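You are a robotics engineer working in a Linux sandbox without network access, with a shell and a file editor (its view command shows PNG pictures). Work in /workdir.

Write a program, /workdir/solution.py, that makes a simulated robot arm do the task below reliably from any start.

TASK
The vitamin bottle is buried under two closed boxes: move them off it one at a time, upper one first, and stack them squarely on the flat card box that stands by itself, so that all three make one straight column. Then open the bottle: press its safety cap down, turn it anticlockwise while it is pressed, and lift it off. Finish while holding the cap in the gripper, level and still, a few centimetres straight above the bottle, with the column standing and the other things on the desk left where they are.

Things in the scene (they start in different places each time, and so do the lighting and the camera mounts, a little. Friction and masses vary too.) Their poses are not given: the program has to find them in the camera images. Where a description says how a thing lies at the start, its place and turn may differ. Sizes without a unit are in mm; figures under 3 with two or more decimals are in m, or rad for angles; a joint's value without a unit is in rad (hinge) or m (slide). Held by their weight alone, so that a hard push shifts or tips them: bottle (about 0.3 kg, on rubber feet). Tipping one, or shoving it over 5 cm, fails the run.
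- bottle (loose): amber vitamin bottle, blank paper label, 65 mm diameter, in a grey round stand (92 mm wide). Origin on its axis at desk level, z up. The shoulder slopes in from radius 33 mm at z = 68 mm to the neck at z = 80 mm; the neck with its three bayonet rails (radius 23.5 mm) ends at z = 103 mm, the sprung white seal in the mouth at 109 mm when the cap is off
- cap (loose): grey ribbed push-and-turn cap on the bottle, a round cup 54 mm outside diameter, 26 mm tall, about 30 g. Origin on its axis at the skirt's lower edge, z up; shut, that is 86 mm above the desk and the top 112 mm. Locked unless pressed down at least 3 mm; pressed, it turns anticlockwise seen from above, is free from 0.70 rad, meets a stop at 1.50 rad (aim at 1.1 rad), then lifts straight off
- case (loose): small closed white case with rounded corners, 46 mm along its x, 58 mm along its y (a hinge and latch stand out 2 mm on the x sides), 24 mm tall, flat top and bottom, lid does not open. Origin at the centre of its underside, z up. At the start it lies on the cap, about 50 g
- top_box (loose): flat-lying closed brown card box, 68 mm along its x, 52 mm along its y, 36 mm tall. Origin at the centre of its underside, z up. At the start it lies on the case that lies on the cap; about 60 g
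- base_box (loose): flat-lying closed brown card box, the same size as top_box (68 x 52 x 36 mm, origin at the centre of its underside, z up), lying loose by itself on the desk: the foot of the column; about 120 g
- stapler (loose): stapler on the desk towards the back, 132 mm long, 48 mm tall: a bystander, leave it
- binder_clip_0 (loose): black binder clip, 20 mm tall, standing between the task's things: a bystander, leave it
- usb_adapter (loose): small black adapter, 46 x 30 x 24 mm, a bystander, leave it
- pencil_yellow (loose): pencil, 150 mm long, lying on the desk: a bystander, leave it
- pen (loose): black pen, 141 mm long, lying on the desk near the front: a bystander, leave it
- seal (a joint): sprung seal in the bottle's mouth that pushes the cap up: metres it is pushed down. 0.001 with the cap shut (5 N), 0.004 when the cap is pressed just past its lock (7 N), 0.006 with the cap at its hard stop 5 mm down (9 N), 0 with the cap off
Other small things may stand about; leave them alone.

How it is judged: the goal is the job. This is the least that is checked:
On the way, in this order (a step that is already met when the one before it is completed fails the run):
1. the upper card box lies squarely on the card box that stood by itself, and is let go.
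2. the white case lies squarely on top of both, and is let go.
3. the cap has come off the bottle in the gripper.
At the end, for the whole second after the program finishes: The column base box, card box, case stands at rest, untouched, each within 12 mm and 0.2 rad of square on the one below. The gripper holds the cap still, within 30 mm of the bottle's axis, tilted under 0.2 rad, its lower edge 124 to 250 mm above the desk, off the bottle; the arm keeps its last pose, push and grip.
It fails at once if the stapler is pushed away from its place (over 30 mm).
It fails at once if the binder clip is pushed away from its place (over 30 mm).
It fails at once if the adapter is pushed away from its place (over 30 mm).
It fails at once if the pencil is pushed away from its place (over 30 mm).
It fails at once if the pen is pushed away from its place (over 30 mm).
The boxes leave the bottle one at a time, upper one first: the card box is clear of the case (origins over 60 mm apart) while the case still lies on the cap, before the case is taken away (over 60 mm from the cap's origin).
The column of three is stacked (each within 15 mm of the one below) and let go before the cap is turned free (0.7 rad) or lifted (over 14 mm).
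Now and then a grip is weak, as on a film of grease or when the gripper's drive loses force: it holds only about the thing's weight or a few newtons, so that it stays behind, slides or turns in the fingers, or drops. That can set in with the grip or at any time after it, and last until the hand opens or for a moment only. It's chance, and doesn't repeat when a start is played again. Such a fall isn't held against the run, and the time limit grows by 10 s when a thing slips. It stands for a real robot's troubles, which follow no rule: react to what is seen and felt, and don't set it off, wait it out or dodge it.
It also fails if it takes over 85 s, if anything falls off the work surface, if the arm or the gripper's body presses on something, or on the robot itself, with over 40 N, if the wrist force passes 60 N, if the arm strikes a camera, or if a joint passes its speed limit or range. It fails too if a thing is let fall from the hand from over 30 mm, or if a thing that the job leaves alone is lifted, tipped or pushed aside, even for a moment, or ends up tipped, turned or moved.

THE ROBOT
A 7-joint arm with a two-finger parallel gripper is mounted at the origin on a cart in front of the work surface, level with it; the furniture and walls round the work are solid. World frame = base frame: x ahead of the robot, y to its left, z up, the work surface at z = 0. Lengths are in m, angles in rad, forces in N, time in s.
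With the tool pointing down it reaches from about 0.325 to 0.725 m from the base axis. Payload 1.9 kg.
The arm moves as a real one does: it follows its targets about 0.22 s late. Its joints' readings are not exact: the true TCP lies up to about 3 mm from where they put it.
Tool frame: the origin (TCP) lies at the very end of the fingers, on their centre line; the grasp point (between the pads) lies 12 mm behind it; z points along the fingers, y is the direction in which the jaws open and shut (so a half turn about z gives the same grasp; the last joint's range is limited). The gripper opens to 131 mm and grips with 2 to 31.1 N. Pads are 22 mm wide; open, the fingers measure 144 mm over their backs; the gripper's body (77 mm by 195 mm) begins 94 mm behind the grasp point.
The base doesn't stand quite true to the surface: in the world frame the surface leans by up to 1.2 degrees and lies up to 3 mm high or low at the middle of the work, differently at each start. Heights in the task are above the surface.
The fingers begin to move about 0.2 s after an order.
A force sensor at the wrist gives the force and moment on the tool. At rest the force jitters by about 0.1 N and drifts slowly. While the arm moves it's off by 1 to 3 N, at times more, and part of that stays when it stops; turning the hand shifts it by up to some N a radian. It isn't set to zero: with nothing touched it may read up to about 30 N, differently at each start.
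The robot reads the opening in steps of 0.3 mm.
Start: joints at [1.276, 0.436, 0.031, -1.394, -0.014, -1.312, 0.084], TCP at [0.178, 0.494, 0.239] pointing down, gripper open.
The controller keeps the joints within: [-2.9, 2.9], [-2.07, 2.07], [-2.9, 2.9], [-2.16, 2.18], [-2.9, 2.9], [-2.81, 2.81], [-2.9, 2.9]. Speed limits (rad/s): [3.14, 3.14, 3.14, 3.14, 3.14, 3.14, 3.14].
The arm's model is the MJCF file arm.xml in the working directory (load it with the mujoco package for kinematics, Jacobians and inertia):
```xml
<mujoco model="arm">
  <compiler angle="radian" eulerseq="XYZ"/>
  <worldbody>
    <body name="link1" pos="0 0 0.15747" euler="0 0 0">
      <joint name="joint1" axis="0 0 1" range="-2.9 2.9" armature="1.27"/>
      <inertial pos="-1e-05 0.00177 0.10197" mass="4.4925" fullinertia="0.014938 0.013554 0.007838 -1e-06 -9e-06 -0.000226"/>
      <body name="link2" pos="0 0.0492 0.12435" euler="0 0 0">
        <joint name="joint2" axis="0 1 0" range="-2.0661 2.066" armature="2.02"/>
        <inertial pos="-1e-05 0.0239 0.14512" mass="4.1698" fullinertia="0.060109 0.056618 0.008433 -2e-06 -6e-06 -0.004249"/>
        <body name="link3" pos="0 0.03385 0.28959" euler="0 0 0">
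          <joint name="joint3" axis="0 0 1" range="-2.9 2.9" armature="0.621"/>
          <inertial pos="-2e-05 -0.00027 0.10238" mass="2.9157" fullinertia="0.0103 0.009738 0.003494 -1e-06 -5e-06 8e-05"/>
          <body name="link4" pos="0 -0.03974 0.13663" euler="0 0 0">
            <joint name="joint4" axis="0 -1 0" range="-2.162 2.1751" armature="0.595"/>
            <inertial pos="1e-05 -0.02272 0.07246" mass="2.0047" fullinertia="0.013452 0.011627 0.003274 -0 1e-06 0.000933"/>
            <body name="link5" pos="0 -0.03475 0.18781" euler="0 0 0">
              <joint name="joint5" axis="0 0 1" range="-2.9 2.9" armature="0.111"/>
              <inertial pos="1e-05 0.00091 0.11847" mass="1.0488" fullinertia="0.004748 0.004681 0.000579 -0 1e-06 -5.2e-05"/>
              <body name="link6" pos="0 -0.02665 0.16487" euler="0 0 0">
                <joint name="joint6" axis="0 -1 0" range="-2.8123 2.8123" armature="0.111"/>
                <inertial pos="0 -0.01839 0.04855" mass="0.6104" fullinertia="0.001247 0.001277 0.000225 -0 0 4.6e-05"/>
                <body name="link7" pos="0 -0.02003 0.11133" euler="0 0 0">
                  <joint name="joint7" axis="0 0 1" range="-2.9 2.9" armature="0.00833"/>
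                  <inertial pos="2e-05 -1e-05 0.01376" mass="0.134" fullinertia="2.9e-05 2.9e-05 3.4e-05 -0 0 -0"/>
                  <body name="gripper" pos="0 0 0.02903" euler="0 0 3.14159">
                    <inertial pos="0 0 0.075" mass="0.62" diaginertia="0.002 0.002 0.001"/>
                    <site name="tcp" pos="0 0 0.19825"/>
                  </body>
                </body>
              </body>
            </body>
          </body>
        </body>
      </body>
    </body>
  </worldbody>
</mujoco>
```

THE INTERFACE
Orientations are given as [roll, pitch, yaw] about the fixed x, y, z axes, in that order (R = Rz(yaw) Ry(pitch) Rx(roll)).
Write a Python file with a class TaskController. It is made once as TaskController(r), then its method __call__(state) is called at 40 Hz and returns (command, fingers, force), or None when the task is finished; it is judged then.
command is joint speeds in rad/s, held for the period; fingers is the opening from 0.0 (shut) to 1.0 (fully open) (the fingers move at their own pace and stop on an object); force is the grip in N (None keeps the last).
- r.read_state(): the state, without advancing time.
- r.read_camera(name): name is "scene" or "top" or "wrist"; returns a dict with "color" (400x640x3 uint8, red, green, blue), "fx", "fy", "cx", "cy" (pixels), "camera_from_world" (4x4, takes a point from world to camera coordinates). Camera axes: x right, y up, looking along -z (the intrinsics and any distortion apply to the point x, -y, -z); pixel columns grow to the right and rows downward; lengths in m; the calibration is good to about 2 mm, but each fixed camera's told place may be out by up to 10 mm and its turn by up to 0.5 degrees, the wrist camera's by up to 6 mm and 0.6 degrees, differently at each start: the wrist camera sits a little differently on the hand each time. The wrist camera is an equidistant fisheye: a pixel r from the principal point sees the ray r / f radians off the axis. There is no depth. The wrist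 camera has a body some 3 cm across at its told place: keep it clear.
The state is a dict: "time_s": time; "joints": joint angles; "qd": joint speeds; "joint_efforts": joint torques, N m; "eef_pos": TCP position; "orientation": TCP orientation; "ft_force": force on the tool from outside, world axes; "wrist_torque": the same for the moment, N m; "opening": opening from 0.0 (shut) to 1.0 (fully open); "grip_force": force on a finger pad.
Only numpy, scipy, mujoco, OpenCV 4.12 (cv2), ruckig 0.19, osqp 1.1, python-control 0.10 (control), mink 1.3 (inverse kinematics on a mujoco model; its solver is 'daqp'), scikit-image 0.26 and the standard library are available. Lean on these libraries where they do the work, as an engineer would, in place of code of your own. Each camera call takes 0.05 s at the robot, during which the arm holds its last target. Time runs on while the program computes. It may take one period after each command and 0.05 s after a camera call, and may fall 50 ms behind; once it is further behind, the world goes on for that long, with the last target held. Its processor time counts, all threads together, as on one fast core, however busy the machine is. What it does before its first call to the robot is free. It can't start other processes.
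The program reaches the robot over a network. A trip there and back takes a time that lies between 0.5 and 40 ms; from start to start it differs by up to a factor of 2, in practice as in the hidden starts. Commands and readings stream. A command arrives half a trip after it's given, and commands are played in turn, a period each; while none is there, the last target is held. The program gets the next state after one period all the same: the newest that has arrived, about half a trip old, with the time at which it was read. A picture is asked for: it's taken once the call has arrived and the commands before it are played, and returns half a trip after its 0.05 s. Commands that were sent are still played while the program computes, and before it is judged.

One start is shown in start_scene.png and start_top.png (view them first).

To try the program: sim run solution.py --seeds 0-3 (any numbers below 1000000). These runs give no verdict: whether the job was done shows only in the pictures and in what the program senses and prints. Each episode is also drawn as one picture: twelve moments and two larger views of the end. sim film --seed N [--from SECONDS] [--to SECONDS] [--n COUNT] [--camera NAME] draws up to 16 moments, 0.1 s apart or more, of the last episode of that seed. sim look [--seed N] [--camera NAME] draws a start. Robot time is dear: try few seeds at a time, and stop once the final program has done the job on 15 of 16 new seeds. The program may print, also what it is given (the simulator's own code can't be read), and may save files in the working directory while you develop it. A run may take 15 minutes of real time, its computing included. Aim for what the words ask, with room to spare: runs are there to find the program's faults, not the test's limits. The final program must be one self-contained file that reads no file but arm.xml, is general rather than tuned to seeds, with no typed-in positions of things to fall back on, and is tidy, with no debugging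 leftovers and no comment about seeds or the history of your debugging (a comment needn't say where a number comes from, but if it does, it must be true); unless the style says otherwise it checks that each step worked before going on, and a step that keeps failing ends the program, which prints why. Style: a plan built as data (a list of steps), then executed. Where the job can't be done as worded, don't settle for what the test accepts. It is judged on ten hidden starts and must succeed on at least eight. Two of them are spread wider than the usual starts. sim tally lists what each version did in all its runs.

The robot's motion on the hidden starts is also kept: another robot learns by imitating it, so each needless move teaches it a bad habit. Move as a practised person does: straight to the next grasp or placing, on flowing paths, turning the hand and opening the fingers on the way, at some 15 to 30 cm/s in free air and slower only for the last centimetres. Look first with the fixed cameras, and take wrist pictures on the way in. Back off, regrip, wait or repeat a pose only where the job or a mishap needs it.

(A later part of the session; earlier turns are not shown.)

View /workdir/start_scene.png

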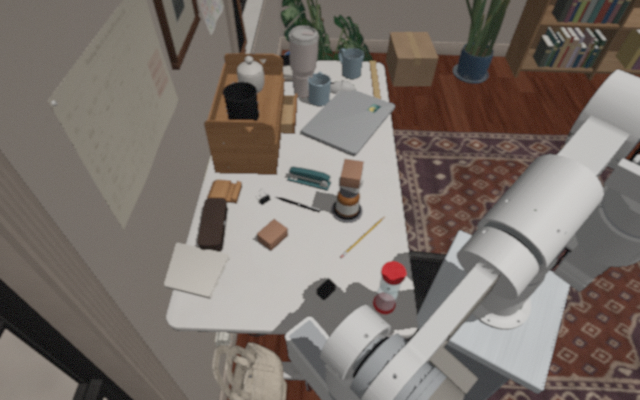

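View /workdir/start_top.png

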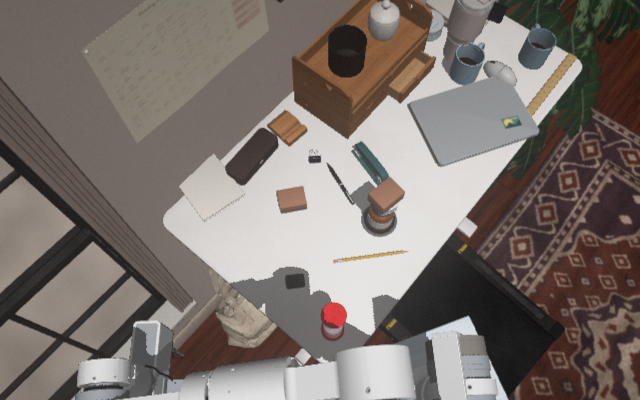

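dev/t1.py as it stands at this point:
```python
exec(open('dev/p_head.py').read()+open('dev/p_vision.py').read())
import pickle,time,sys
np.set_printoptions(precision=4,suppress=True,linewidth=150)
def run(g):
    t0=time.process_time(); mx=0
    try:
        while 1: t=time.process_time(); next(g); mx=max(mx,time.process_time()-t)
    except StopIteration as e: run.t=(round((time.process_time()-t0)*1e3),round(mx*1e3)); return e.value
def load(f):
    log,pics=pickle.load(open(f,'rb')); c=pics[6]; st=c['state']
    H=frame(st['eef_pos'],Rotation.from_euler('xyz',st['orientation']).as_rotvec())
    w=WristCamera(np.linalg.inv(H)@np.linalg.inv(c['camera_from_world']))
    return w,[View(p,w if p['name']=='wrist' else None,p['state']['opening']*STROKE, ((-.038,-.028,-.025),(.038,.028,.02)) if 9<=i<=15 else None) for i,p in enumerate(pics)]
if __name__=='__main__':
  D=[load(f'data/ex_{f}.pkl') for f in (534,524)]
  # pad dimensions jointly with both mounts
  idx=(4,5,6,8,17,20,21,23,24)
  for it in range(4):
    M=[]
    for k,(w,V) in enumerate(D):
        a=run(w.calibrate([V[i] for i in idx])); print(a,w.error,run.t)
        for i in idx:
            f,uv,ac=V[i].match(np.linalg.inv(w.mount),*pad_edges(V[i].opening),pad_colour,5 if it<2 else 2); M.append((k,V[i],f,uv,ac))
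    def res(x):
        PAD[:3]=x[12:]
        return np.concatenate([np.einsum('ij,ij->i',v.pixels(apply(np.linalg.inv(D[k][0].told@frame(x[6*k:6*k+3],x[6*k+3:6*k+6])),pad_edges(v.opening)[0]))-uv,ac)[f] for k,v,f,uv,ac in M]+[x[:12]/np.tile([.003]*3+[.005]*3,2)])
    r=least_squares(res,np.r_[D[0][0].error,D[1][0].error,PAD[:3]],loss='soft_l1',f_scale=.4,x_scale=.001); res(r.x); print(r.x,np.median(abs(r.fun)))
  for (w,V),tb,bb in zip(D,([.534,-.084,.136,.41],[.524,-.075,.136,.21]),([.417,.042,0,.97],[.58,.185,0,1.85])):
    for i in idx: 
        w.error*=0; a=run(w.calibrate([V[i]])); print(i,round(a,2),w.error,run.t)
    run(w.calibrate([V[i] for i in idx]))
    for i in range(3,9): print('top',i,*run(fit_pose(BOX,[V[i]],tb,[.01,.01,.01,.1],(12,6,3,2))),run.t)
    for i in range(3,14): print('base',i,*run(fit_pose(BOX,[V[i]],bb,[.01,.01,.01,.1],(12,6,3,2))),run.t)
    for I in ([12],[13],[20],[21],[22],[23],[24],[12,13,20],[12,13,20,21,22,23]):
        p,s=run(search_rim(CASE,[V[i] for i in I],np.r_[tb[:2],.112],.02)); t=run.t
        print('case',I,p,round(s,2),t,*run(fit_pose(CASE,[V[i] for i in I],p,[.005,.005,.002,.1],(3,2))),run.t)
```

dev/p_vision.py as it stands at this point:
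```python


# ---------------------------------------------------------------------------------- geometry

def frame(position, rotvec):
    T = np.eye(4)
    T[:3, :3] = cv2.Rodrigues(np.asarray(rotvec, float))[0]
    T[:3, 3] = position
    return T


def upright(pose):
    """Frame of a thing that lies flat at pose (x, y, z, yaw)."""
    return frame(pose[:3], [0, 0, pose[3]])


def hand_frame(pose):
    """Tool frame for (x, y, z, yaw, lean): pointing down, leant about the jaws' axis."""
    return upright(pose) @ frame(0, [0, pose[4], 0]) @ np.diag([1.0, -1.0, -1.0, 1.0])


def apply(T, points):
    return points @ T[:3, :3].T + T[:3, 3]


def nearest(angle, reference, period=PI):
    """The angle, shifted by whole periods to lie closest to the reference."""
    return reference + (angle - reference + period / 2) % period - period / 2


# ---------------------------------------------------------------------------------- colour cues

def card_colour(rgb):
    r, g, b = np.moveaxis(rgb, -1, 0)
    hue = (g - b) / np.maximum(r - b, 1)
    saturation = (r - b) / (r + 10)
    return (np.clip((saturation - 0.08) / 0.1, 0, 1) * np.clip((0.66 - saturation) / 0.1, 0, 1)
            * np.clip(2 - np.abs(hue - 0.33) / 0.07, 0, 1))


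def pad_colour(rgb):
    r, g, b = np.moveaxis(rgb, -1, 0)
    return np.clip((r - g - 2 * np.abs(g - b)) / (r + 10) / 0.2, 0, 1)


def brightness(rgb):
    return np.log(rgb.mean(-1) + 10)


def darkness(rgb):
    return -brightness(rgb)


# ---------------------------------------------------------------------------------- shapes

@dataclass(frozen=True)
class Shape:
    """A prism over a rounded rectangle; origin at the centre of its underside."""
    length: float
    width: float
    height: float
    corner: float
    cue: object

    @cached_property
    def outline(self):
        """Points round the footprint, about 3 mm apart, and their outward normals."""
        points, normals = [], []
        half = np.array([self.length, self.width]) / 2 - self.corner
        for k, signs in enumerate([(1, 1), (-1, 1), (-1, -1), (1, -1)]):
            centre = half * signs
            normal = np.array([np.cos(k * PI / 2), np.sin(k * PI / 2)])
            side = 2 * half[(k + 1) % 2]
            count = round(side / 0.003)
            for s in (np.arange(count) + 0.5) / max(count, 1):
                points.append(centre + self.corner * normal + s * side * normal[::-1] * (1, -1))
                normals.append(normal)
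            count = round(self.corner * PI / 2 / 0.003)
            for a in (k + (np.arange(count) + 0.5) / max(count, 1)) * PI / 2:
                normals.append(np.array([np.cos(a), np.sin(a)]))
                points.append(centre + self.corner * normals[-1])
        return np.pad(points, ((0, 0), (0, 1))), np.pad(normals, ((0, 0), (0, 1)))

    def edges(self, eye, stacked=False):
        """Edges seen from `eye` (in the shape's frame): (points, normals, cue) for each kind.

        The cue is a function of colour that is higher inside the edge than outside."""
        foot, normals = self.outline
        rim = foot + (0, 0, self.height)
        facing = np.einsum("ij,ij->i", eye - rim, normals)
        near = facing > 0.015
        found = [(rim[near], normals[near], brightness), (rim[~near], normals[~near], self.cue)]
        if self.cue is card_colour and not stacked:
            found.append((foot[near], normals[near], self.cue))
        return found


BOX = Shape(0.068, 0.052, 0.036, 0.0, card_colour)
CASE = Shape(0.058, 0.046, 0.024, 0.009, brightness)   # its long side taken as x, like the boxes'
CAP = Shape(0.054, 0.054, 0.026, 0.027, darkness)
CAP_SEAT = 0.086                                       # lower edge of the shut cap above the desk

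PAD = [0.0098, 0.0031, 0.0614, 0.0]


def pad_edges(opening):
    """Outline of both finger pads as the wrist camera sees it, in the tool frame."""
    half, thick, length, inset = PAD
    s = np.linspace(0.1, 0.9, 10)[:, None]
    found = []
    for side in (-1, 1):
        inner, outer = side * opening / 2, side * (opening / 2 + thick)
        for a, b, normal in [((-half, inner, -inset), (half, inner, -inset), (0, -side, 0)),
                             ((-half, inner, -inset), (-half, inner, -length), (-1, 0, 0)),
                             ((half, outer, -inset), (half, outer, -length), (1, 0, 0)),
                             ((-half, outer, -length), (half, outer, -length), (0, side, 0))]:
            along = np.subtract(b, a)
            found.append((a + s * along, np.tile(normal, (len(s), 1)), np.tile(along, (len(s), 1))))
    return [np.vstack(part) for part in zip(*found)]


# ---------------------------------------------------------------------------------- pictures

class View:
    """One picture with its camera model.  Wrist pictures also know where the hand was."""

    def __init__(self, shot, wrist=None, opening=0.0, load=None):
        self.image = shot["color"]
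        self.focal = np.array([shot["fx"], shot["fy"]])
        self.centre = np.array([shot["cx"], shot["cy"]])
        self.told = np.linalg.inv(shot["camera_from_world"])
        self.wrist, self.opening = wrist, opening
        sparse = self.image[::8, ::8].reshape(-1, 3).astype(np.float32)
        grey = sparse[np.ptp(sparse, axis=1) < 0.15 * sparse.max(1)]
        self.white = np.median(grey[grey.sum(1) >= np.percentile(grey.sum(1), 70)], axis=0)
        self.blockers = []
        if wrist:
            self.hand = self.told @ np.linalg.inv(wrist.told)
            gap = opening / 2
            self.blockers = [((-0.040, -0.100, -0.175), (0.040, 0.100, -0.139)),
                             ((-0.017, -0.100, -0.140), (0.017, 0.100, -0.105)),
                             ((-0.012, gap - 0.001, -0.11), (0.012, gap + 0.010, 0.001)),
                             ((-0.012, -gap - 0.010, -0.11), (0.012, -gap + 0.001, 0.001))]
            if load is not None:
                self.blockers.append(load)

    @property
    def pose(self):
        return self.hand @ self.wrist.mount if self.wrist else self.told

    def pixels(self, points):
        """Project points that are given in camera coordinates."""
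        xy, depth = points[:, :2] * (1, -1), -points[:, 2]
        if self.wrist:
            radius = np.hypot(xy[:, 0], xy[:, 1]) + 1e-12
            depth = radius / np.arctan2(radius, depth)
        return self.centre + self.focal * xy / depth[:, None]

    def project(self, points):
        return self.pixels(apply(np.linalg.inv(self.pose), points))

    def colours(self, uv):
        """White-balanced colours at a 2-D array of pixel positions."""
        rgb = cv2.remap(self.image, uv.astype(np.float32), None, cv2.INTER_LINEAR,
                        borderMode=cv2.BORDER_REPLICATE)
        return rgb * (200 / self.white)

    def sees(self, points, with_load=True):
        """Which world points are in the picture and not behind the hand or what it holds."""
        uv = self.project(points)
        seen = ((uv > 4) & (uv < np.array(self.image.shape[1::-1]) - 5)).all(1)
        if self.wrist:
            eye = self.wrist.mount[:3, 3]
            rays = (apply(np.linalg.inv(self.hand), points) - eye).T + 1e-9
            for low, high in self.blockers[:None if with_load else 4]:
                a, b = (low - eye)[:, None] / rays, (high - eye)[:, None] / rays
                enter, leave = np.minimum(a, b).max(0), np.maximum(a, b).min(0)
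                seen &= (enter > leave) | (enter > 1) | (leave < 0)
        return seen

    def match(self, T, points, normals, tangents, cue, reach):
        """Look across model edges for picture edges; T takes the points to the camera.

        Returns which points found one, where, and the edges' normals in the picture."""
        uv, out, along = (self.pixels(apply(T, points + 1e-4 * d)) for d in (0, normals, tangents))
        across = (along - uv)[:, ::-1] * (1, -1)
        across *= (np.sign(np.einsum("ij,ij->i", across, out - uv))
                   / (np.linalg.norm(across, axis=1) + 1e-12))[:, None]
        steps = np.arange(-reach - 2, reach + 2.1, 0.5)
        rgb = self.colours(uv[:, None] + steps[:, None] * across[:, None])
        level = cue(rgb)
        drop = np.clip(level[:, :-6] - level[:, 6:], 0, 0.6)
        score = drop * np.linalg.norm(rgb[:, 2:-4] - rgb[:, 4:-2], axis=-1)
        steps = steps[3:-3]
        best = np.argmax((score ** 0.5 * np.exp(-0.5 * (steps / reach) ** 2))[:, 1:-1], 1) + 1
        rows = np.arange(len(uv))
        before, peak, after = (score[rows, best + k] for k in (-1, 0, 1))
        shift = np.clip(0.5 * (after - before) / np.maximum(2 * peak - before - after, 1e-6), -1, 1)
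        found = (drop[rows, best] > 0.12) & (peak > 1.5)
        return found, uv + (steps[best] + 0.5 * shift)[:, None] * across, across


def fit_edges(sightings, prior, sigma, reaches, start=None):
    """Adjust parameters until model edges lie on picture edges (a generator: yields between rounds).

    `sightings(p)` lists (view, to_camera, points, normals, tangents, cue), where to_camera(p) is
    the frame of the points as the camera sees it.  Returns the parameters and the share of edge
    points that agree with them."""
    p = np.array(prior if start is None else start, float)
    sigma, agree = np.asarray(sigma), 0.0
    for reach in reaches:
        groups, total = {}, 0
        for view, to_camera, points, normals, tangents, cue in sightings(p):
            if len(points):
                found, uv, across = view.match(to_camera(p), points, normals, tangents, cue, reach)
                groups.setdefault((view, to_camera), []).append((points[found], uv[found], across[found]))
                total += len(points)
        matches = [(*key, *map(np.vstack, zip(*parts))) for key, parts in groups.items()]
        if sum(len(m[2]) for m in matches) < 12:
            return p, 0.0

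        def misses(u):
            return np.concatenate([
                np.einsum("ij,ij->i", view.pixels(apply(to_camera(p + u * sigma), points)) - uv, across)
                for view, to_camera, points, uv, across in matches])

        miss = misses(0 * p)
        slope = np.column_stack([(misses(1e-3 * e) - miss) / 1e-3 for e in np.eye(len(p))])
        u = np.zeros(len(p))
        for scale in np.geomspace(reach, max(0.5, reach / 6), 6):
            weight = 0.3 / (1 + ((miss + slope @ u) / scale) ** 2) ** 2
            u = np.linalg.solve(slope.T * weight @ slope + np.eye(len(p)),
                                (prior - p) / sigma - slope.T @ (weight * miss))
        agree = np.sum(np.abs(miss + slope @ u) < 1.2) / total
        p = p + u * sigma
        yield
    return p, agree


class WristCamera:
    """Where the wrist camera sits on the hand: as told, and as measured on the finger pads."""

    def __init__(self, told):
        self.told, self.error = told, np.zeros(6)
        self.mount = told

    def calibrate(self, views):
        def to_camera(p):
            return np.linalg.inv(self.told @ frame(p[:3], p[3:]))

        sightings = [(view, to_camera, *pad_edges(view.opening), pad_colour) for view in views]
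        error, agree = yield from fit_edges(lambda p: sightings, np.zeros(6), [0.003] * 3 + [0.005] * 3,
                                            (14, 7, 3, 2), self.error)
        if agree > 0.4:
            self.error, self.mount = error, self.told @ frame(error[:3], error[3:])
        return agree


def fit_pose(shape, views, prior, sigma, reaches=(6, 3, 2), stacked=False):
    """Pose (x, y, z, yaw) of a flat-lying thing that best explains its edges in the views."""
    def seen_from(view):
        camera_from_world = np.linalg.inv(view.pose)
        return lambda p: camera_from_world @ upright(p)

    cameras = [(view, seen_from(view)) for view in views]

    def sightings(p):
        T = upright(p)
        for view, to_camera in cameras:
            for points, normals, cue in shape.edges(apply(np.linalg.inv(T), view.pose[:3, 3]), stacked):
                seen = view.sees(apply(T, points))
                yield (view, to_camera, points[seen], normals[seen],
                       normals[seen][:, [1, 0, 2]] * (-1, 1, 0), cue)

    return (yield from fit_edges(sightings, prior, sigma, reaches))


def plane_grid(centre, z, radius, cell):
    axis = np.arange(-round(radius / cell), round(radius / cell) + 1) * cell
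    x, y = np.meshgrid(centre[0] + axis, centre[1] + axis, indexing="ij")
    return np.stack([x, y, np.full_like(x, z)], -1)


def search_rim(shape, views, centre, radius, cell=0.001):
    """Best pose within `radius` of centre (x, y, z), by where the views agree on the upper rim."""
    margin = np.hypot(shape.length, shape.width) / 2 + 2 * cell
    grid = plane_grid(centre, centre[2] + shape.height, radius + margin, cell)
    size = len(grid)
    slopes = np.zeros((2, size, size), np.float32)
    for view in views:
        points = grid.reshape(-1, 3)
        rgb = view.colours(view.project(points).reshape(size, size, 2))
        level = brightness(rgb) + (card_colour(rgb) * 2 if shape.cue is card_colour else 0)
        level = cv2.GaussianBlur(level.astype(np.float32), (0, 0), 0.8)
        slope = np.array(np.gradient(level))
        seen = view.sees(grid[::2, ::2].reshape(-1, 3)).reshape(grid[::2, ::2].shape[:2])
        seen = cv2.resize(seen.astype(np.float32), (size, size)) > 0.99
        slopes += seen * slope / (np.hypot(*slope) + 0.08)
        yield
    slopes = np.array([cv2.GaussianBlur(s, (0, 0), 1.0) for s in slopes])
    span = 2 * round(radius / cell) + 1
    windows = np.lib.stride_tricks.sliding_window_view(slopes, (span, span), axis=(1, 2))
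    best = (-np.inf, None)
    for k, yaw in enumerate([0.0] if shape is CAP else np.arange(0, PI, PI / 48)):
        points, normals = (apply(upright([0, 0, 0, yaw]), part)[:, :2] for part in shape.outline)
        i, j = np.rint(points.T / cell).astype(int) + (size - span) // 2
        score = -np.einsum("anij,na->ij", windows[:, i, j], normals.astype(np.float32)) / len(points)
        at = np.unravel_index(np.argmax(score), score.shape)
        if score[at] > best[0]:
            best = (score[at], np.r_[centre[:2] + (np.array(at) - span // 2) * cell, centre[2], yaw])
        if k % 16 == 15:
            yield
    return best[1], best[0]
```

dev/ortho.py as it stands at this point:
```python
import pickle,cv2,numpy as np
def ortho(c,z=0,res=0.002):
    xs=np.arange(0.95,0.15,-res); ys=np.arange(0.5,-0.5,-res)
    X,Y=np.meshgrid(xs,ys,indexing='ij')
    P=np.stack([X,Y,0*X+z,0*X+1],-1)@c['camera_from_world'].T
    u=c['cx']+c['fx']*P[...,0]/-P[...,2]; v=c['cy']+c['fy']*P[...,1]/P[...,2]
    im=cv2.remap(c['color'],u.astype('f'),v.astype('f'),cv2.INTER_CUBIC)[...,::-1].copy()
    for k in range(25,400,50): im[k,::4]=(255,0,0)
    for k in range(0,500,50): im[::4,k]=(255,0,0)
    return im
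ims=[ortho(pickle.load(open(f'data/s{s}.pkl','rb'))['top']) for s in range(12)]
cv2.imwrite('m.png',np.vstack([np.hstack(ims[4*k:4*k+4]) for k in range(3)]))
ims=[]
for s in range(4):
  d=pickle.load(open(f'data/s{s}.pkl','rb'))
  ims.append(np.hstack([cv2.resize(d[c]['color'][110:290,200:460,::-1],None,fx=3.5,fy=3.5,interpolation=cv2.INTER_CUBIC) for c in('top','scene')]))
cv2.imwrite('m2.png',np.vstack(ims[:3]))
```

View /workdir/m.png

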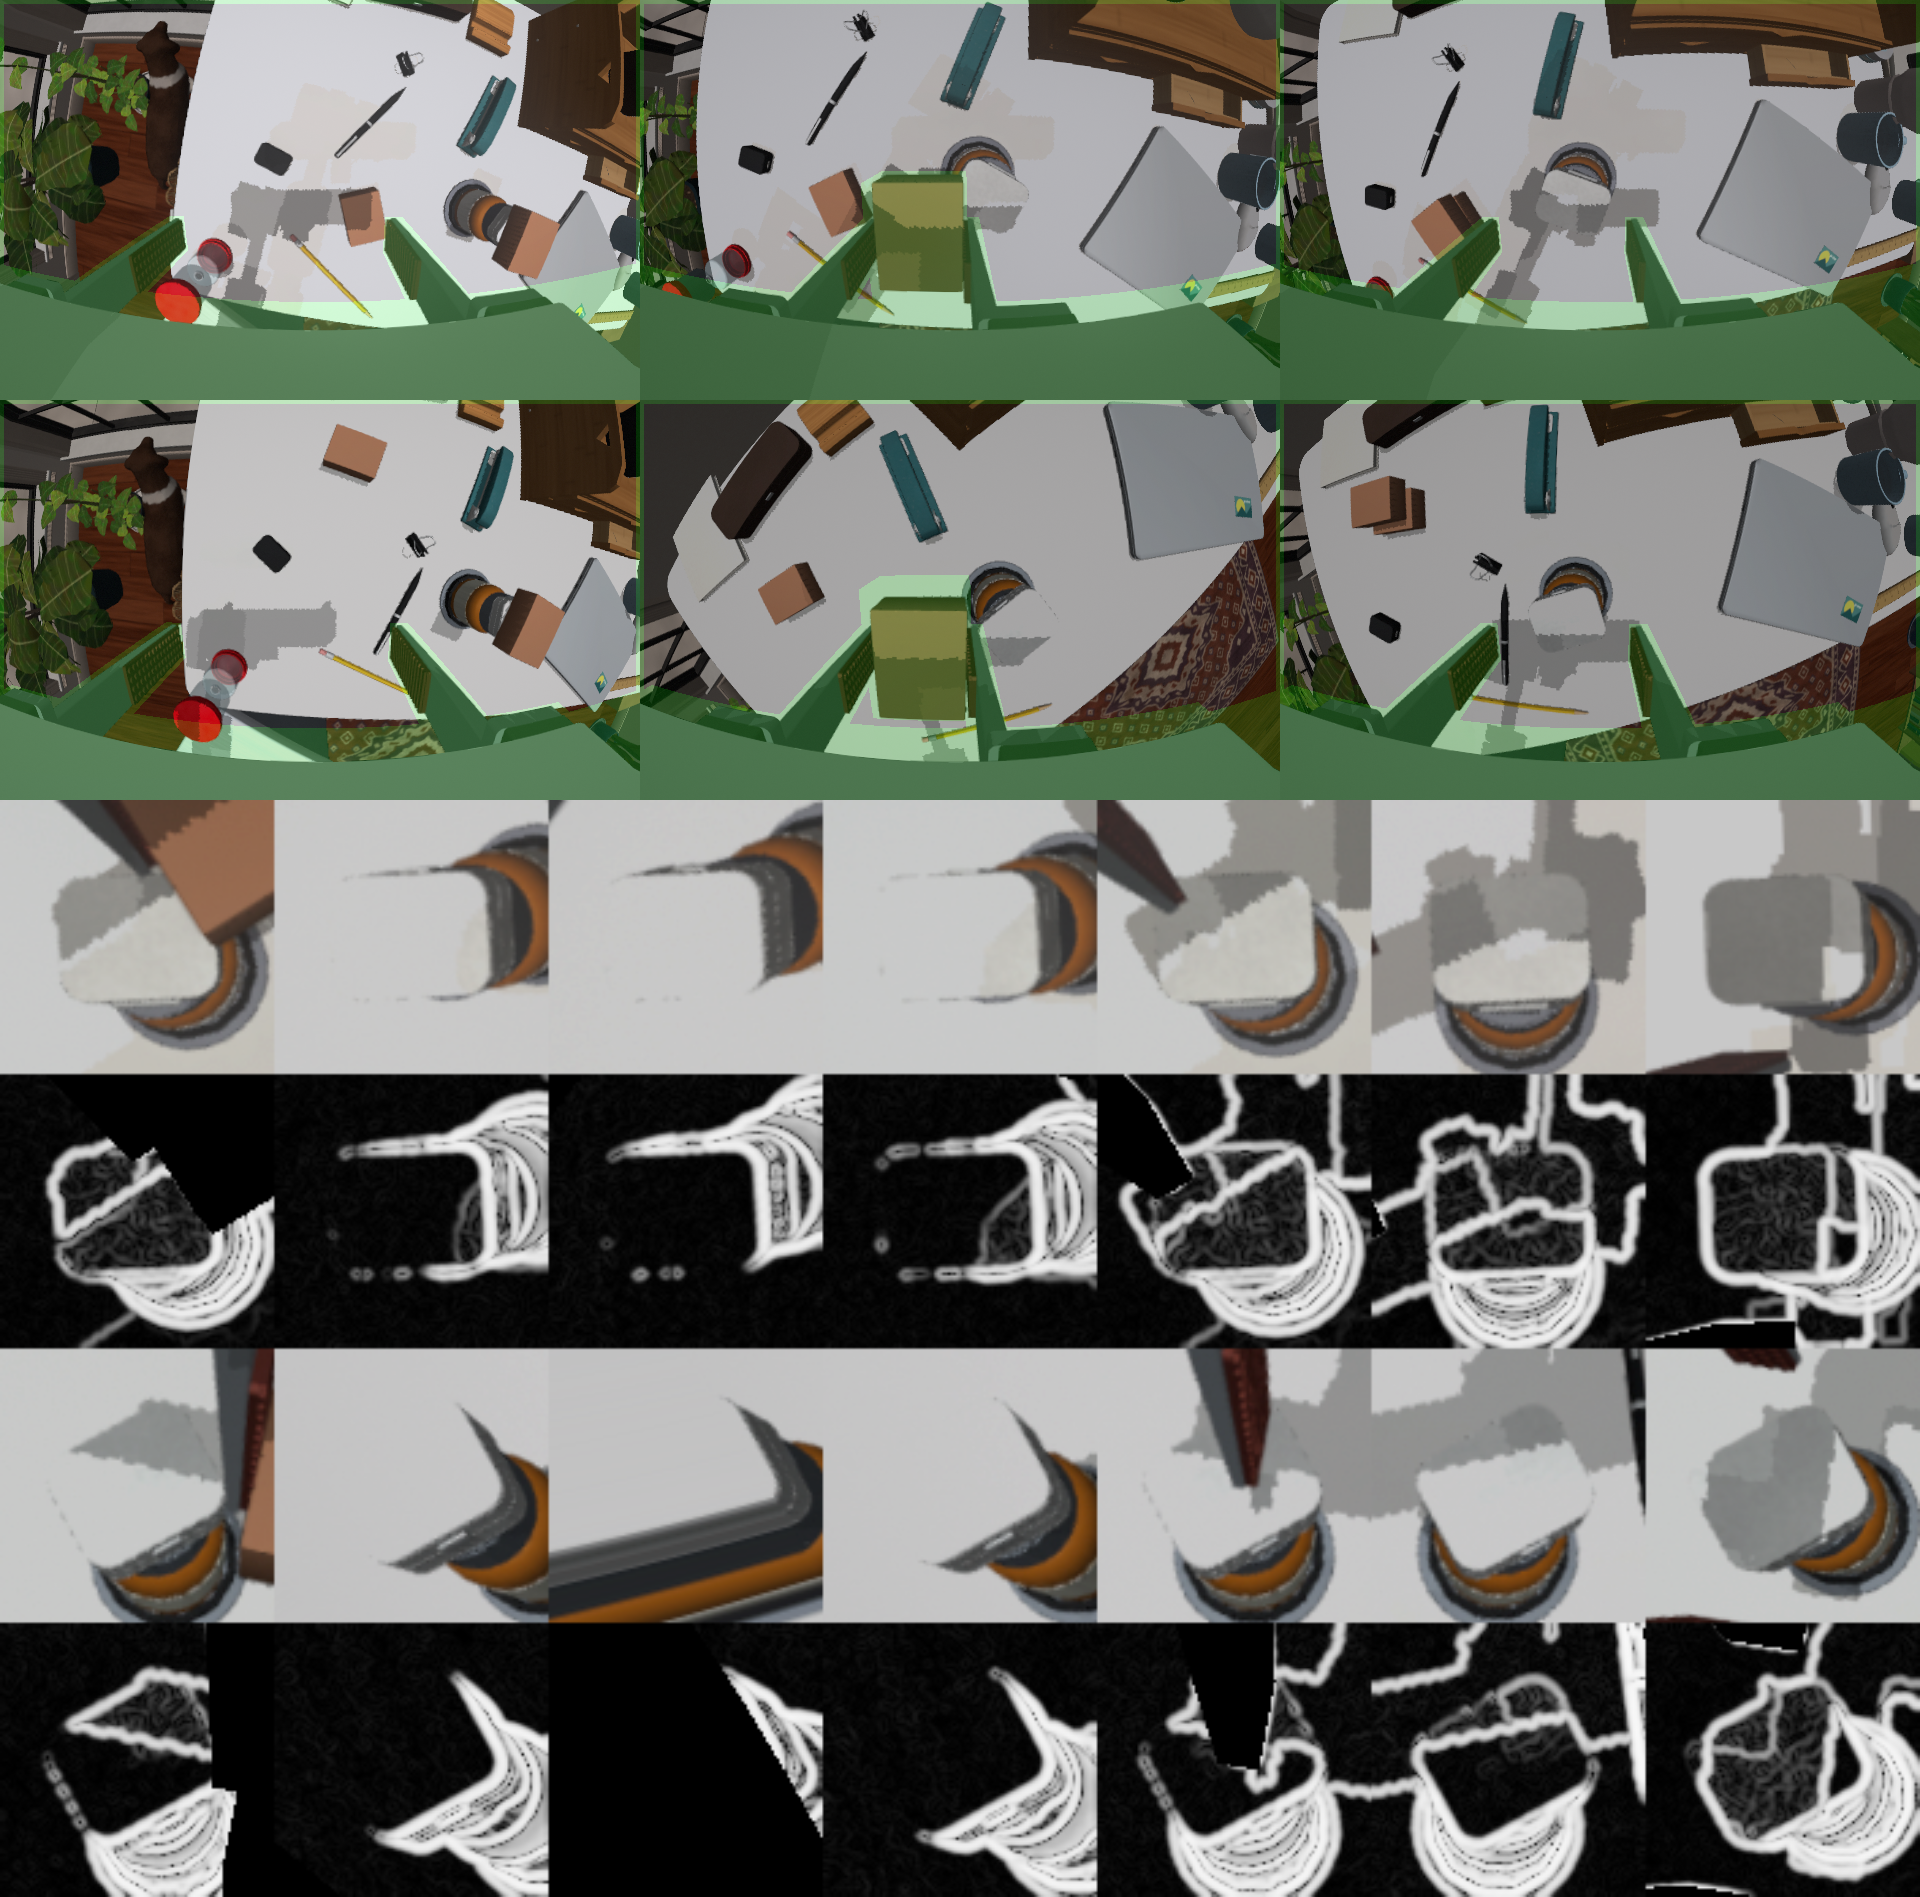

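```bash
cd /workdir; python - <<'E'
s=open('dev/p_vision.py').read()
a=s.index("            self.blockers = [(("); b=s.index("            if load is not None")
s=s[:a]+"""            self.blockers = [((-0.040, -0.100, -0.175), (0.040, 0.100, -0.143))]
            for side in (-1, 1):
                for half, thick, tip in ((0.012, 0.009, 0.001), (0.016, 0.050, -0.108)):
                    y = sorted([side * (gap - 0.001), side * (gap + thick)])
                    self.blockers.append(((-half, y[0], -0.145), (half, y[1], tip)))
"""+s[b:]
s=s.replace("def sees(self, points, with_load=True)","def sees(self, points)").replace("self.blockers[:None if with_load else 4]","self.blockers")
a=s.index("def search_rim")
s=s[:a]+'''def search_rim(shape, views, centre, radius, cell=0.001):
    """Best pose within `radius` of centre (x, y, z), by where the views agree on the upper rim.

    The views are laid over each other at the rim's height.  Any edge along the rim counts, however
    faint, and counts more if it is brighter inside."""
    margin = np.hypot(shape.length, shape.width) / 2 + 2 * cell
    grid = plane_grid(centre, centre[2] + shape.height, radius + margin, cell)
    size = len(grid)
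    maps = np.zeros((4, size, size), np.float32)
    for view in views:
        rgb = view.colours(view.project(grid.reshape(-1, 3)).reshape(size, size, 2))
        level = shape.cue(rgb) + (brightness(rgb) if shape.cue is card_colour else 0)
        gx, gy = np.gradient(cv2.GaussianBlur(level.astype(np.float32), (0, 0), 0.8))
        seen = view.sees(grid[::2, ::2].reshape(-1, 3)).reshape(grid[::2, ::2].shape[:2])
        seen = cv2.resize(seen.astype(np.float32), (size, size)) > 0.99
        power = gx * gx + gy * gy
        maps[:2] -= seen * np.array([gx, gy]) / (np.sqrt(power) + 0.05)
        maps[2:] += seen * np.array([gx * gx - gy * gy, 2 * gx * gy]) / (power + 0.012 ** 2) / 2
        yield
    maps = np.array([cv2.GaussianBlur(m, (0, 0), 0.8) for m in maps])
    span = 2 * round(radius / cell) + 1
    windows = np.lib.stride_tricks.sliding_window_view(maps, (span, span), axis=(1, 2))
    best = (-np.inf, None)
    for k, yaw in enumerate([0.0] if shape is CAP else np.arange(0, PI, PI / 48)):
        points, normals = (apply(upright([0, 0, 0, yaw]), part)[:, :2] for part in shape.outline)
        i, j = np.rint(points.T / cell).astype(int) + (size - span) // 2
        nx, ny = normals.T.astype(np.float32)
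        score = np.tensordot([nx, ny, nx * nx - ny * ny, 2 * nx * ny], windows[:, i, j], 2) / len(points)
        at = np.unravel_index(np.argmax(score), score.shape)
        if score[at] > best[0]:
            best = (score[at], np.r_[centre[:2] + (np.array(at) - span // 2) * cell, centre[2], yaw])
        if k % 16 == 15:
            yield
    return best[1], best[0]
'''
open('dev/p_vision.py','w').write(s)
E
cat > dev/t3.py <<'E'
exec(open('dev/t1.py').read().split("if __name__")[0])
D=[load(f'data/ex_{f}.pkl') for f in (534,524)]
for (w,V),tb in zip(D,([.54,-.0857,.110],[.5177,-.0756,.110])):
    run(w.calibrate([V[6]]))
    for I in ([12],[13],[20],[21],[22],[23],[24],[12,13,20],[12,21],[21,22],[12,13,20,21,22,23]):
        p,s=run(search_rim(CASE,[V[i] for i in I],np.array(tb),.014)); t=run.t
        print('case',I,p,round(s,2),t,*run(fit_pose(CASE,[V[i] for i in I],p,[.005,.005,.002,.1],(3,2))),run.t)
    I=[12,13,21,22,23]; p,s=run(search_rim(CASE,[V[i] for i in I],np.array(tb),.014))
    for r in (.006,.008,.009,.01,.012):
      print(r,[round(run(fit_pose(Shape(.058-b,.046-b,.024,r,brightness),[V[i] for i in I],p,[.005,.005,.001,.1],(3,2)))[1],2) for b in (0,.001,.002,.003)])
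E
OMP_NUM_THREADS=1 python dev/t3.py
```

```text
case [12] [ 0.543  -0.0757  0.11    1.4399] 0.32 (69, 23) [ 0.5435 -0.075   0.1099  1.4434] 0.4090909090909091 (14, 9)
case [13] [ 0.541  -0.0877  0.11    1.7017] 0.49 (61, 20) [ 0.5408 -0.0875  0.1098  1.6564] 0.484375 (11, 6)
case [20] [ 0.541  -0.0877  0.11    1.6362] 0.52 (57, 19) [ 0.5404 -0.0876  0.11    1.6359] 0.4375 (15, 8)
case [21] [ 0.541  -0.0867  0.11    1.7017] 0.49 (58, 18) [ 0.541  -0.0872  0.1098  1.6606] 0.46875 (13, 7)
case [22] [ 0.54   -0.0867  0.11    1.5708] 0.51 (58, 17) [ 0.5404 -0.0866  0.1099  1.6115] 0.543859649122807 (13, 7)
case [23] [ 0.541  -0.0857  0.11    1.5708] 0.57 (69, 22) [ 0.541  -0.0863  0.1099  1.6108] 0.609375 (17, 10)
case [24] [ 0.535  -0.0807  0.11    0.    ] 0.4 (68, 20) [ 0.5352 -0.0808  0.11    0.0412] 0.34375 (14, 7)
case [12, 13, 20] [ 0.541  -0.0877  0.11    1.6362] 1.24 (88, 18) [ 0.5405 -0.0874  0.1102  1.6349] 0.436046511627907 (36, 18)
case [12, 21] [ 0.541  -0.0867  0.11    1.7017] 0.73 (70, 19) [ 0.5405 -0.0871  0.1101  1.6427] 0.4351851851851852 (23, 12)
case [21, 22] [ 0.541  -0.0867  0.11    1.6362] 0.98 (59, 16) [ 0.5405 -0.0869  0.1104  1.6303] 0.49586776859504134 (19, 10)
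case [12, 13, 20, 21, 22, 23] [ 0.541  -0.0867  0.11    1.6362] 2.76 (98, 15) [ 0.5407 -0.0868  0.1109  1.637 ] 0.47752808988764045 (62, 33)
0.006 [np.float64(0.43), np.float64(0.46), np.float64(0.43), np.float64(0.4)]
0.008 [np.float64(0.48), np.float64(0.51), np.float64(0.44), np.float64(0.41)]
0.009 [np.float64(0.49), np.float64(0.51), np.float64(0.45), np.float64(0.39)]
0.01 [np.float64(0.5), np.float64(0.5), np.float64(0.42), np.float64(0.39)]
0.012 [np.float64(0.51), np.float64(0.48), np.float64(0.38), np.float64(0.34)]
case [12] [ 0.5157 -0.0806  0.11    0.5236] 0.3 (69, 23) [ 0.516  -0.0811  0.11    0.5134] 0.234375 (15, 8)
case [13] [ 0.5177 -0.0726  0.11    2.0944] 0.52 (64, 19) [ 0.5175 -0.0728  0.11    2.0839] 0.4375 (12, 6)
case [20] [ 0.5197 -0.0696  0.11    2.1598] 0.2 (90, 29) [ 0.5195 -0.0706  0.1101  2.1349] 0.8461538461538461 (13, 7)
case [21] [ 0.5177 -0.0736  0.11    2.0944] 0.52 (56, 17) [ 0.5177 -0.0729  0.11    2.0781] 0.4375 (12, 6)
case [22] [ 0.5177 -0.0736  0.11    2.0944] 0.42 (58, 20) [ 0.5186 -0.0735  0.1099  2.0841] 0.46296296296296297 (12, 6)
case [23] [ 0.5197 -0.0746  0.11    2.0944] 0.61 (80, 25) [ 0.5195 -0.0741  0.1098  2.0717] 0.546875 (16, 10)
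case [24] [ 0.5117 -0.0726  0.11    0.5236] 0.4 (63, 23) [ 0.5118 -0.0726  0.11    0.5105] 0.3492063492063492 (13, 7)
case [12, 13, 20] [ 0.5177 -0.0726  0.11    2.0944] 0.94 (78, 21) [ 0.5178 -0.0725  0.1101  2.0832] 0.42424242424242425 (29, 15)
case [12, 21] [ 0.5177 -0.0726  0.11    2.0944] 0.8 (65, 17) [ 0.518  -0.0728  0.1102  2.0855] 0.371900826446281 (26, 15)
case [21, 22] [ 0.5177 -0.0736  0.11    2.0944] 0.94 (71, 22) [ 0.5182 -0.073   0.1101  2.0901] 0.4117647058823529 (27, 14)
case [12, 13, 20, 21, 22, 23] [ 0.5177 -0.0726  0.11    2.0944] 2.3 (141, 28) [ 0.5181 -0.0726  0.1103  2.0865] 0.37898089171974525 (51, 26)
0.006 [np.float64(0.36), np.float64(0.35), np.float64(0.34), np.float64(0.32)]
0.008 [np.float64(0.36), np.float64(0.35), np.float64(0.34), np.float64(0.33)]
0.009 [np.float64(0.36), np.float64(0.36), np.float64(0.33), np.float64(0.32)]
0.01 [np.float64(0.38), np.float64(0.36), np.float64(0.33), np.float64(0.3)]
0.012 [np.float64(0.35), np.float64(0.35), np.float64(0.35), np.float64(0.35)]
```

```bash
cd /workdir; python - <<'E'
s=open('dev/p_vision.py').read()
s=s.replace("maps[:2] -= seen * np.array([gx, gy]) / (np.sqrt(power) + 0.05)","maps[:2] -= seen * np.array([gx, gy]) / (np.sqrt(power) + 0.05) / 2")
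s=s.replace("CASE = Shape(0.058, 0.046, 0.024, 0.009, brightness)","CASE = Shape(0.0575, 0.0455, 0.024, 0.009, brightness)")
a=s.index("class View:"); b=s.index("    @property\n    def pose")
s=s[:a]+'''class View:
    """One picture with its camera model.  Wrist pictures also know where the hand was."""

    def __init__(self, shot, wrist=None, opening=0.0, load=None):
        self.image = shot["color"]
        self.focal = np.array([shot["fx"], shot["fy"]])
        self.centre = np.array([shot["cx"], shot["cy"]])
        self.told = np.linalg.inv(shot["camera_from_world"])
        self.wrist, self.opening = wrist, opening
        if wrist:
            self.hand = self.told @ np.linalg.inv(wrist.told)
            self.blockers = [((-0.040, -0.100, -0.175), (0.040, 0.100, -0.143))]
            for side in (-1, 1):
                for half, thick, tip in ((0.012, 0.009, 0.001), (0.016, 0.050, -0.108)):
                    y = sorted([side * (opening / 2 - 0.001), side * (opening / 2 + thick)])
                    self.blockers.append(((-half, y[0], -0.145), (half, y[1], tip)))
            if load is not None:
                self.blockers.append(load)

    @cached_property
    def white(self):
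        """Colour of the lit desk."""
        sparse = self.image[::8, ::8].reshape(-1, 3).astype(np.float32)
        grey = sparse[np.ptp(sparse, axis=1) <= 0.15 * sparse.max(1)]
        return np.median(grey[grey.sum(1) >= np.percentile(grey.sum(1), 70)], axis=0)

'''+s[b:]
s=s.replace('''    def __init__(self, told):
        self.told, self.error = told, np.zeros(6)
        self.mount = told
''','''    def __init__(self, told):
        self.told, self.mount = told, told
        self.calibrated = False
''').replace("(14, 7, 3, 2), self.error)","(14, 6, 2))").replace('''        if agree > 0.4:
            self.error, self.mount = error, self.told @ frame(error[:3], error[3:])
        return agree
''','''        self.calibrated = agree > 0.75
        if agree > 0.4:
            self.mount = self.told @ frame(error[:3], error[3:])
''').replace("reaches, start=None)","reaches)").replace("prior if start is None else start","prior")
s+='''

def find_card_box(views, z):
    """Rough pose of a card box whose underside is at height z, from the fixed cameras."""
    cell = 0.003
    grid = plane_grid((0.5, 0.0), z + BOX.height, 0.42, cell)
    size = len(grid)
    tops = []
    for view in views:
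        rgb = view.colours(view.project(grid.reshape(-1, 3)).reshape(size, size, 2))
        lit = np.clip((rgb[..., 0] - 100) / 25, 0, 1)
        tops.append(cv2.GaussianBlur((card_colour(rgb) * lit).astype(np.float32), (0, 0), 0.7))
    offsets = plane_grid((0, 0), 0, 0.054, cell)

    def rectangle(yaw):
        x, y, _ = np.moveaxis(np.abs(apply(upright([0, 0, 0, -yaw]), offsets)), -1, 0)
        outside = np.maximum(x - BOX.length / 2, y - BOX.width / 2)
        inner, ring = outside < 0, (outside > 0) & (outside < 0.010)
        return (inner / inner.sum() - 0.7 * ring / ring.sum()).astype(np.float32)

    yaws = np.arange(0, PI, PI / 16)
    sharp, other = (np.array([cv2.filter2D(top, -1, rectangle(yaw)) for yaw in yaws]) for top in tops)
    slack = np.ones((13, 13), np.uint8)    # the two cameras may disagree by their mounting errors
    total = sharp.max(0) + 0.6 * cv2.dilate(other.max(0), slack)
    distance = np.hypot(grid[..., 0], grid[..., 1])
    total[(distance < REACH[0]) | (distance > REACH[1])] = 0
    i, j = np.unravel_index(np.argmax(total), total.shape)
    return np.r_[grid[i, j, :2], z, yaws[np.argmax(sharp[:, i, j])]], total[i, j]


def maybe_solid(views, points):
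    """Points through which no view sees the bare desk."""
    solid = np.ones(len(points), bool)
    for view in views:
        rgb = view.colours(view.project(points)[None])[0]
        solid &= ~((np.ptp(rgb, axis=1) < 0.14 * rgb.max(1)) & (rgb.min(1) > 85) & view.sees(points))
    return solid
'''
s=s.replace("CAP_SEAT = ","STAND = Shape(0.092, 0.092, 0.005, 0.046, darkness)\nCAP_SEAT = ")
s=s.replace("""        found = [(rim[near], normals[near], brightness), (rim[~near], normals[~near], self.cue)]
""","""        found = [(rim[near], normals[near], brightness), (rim[~near], normals[~near], self.cue)]
""")
open('dev/p_vision.py','w').write(s)
s=open('dev/p_head.py').read()
s+="REACH = (0.31, 0.73)\n"
open('dev/p_head.py','w').write(s)
E
cat > dev/t4.py <<'E'
exec(open('dev/t1.py').read().split("if __name__")[0])
ims=[]
for s in range(12):
    d=pickle.load(open(f'data/s{s}.pkl','rb')); V=[View(d['top']),View(d['scene'])]
    t=time.process_time()
    print(s,*find_card_box(V,0),*find_card_box(V,.136),time.process_time()-t)
    g=plane_grid((.5,0),.16,.35,.002); m=maybe_solid(V,g.reshape(-1,3)[:32000]) if 0 else np.concatenate([maybe_solid(V,r) for r in g]); ims.append(m.reshape(g.shape[:2])[::-1,::-1].astype('u1')*255); ims[-1][25::50,::3]=128; ims[-1][::3,25::50]=128
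cv2.imwrite('m.png',np.vstack([np.hstack(ims[4*k:4*k+4]) for k in range(3)]))
E
OMP_NUM_THREADS=1 python dev/t4.py
```

View /workdir/m.png

```text
0 [0.548  0.102  0.     1.5708] 1.3253429 [ 0.485 -0.144  0.136  0.   ] 1.3162322 3.4602266549999996
1 [0.443  0.021  0.     0.1963] 1.3638781 [0.413  0.183  0.136  1.9635] 1.3447692 3.624695139
2 [0.458 0.078 0.    0.589] 1.3388275 [ 0.599  -0.126   0.136   1.7671] 1.3040264 3.739667040999999
3 [ 0.41   -0.153   0.      1.3744] 1.3789043 [0.539  0.192  0.136  1.7671] 1.4015229 3.7903385519999997
4 [0.413  0.045  0.     0.9817] 1.3783704 [ 0.527  -0.081   0.136   0.3927] 1.3728355 3.6397219539999988
5 [ 0.542  -0.189   0.      1.3744] 1.4022334 [0.545  0.087  0.136  1.5708] 1.4145381 3.7112990870000004
6 [0.578  0.183  0.     1.7671] 1.3663557 [ 0.521  -0.078   0.136   0.1963] 1.3820052 3.673021576
7 [ 0.581  -0.105   0.      0.3927] 1.3926395 [0.449  0.072  0.136  2.9452] 1.3933003 3.5461009730000015
8 [0.602 0.123 0.    0.589] 1.3326223 [ 0.443  -0.195   0.136   2.1598] 1.3422362 3.513439542999997
9 [ 0.596  -0.066   0.      1.1781] 1.3828886 [0.536  0.222  0.136  0.1963] 1.3951032 3.7397376819999977
10 [0.596  0.087  0.     0.1963] 1.3398606 [ 0.578  -0.159   0.136   2.7489] 1.3383825 3.760213646000004
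11 [0.467 0.141 0.    0.   ] 1.3108926 [ 0.569 -0.165  0.136  0.   ] 1.3198013 3.5366124490000033
```

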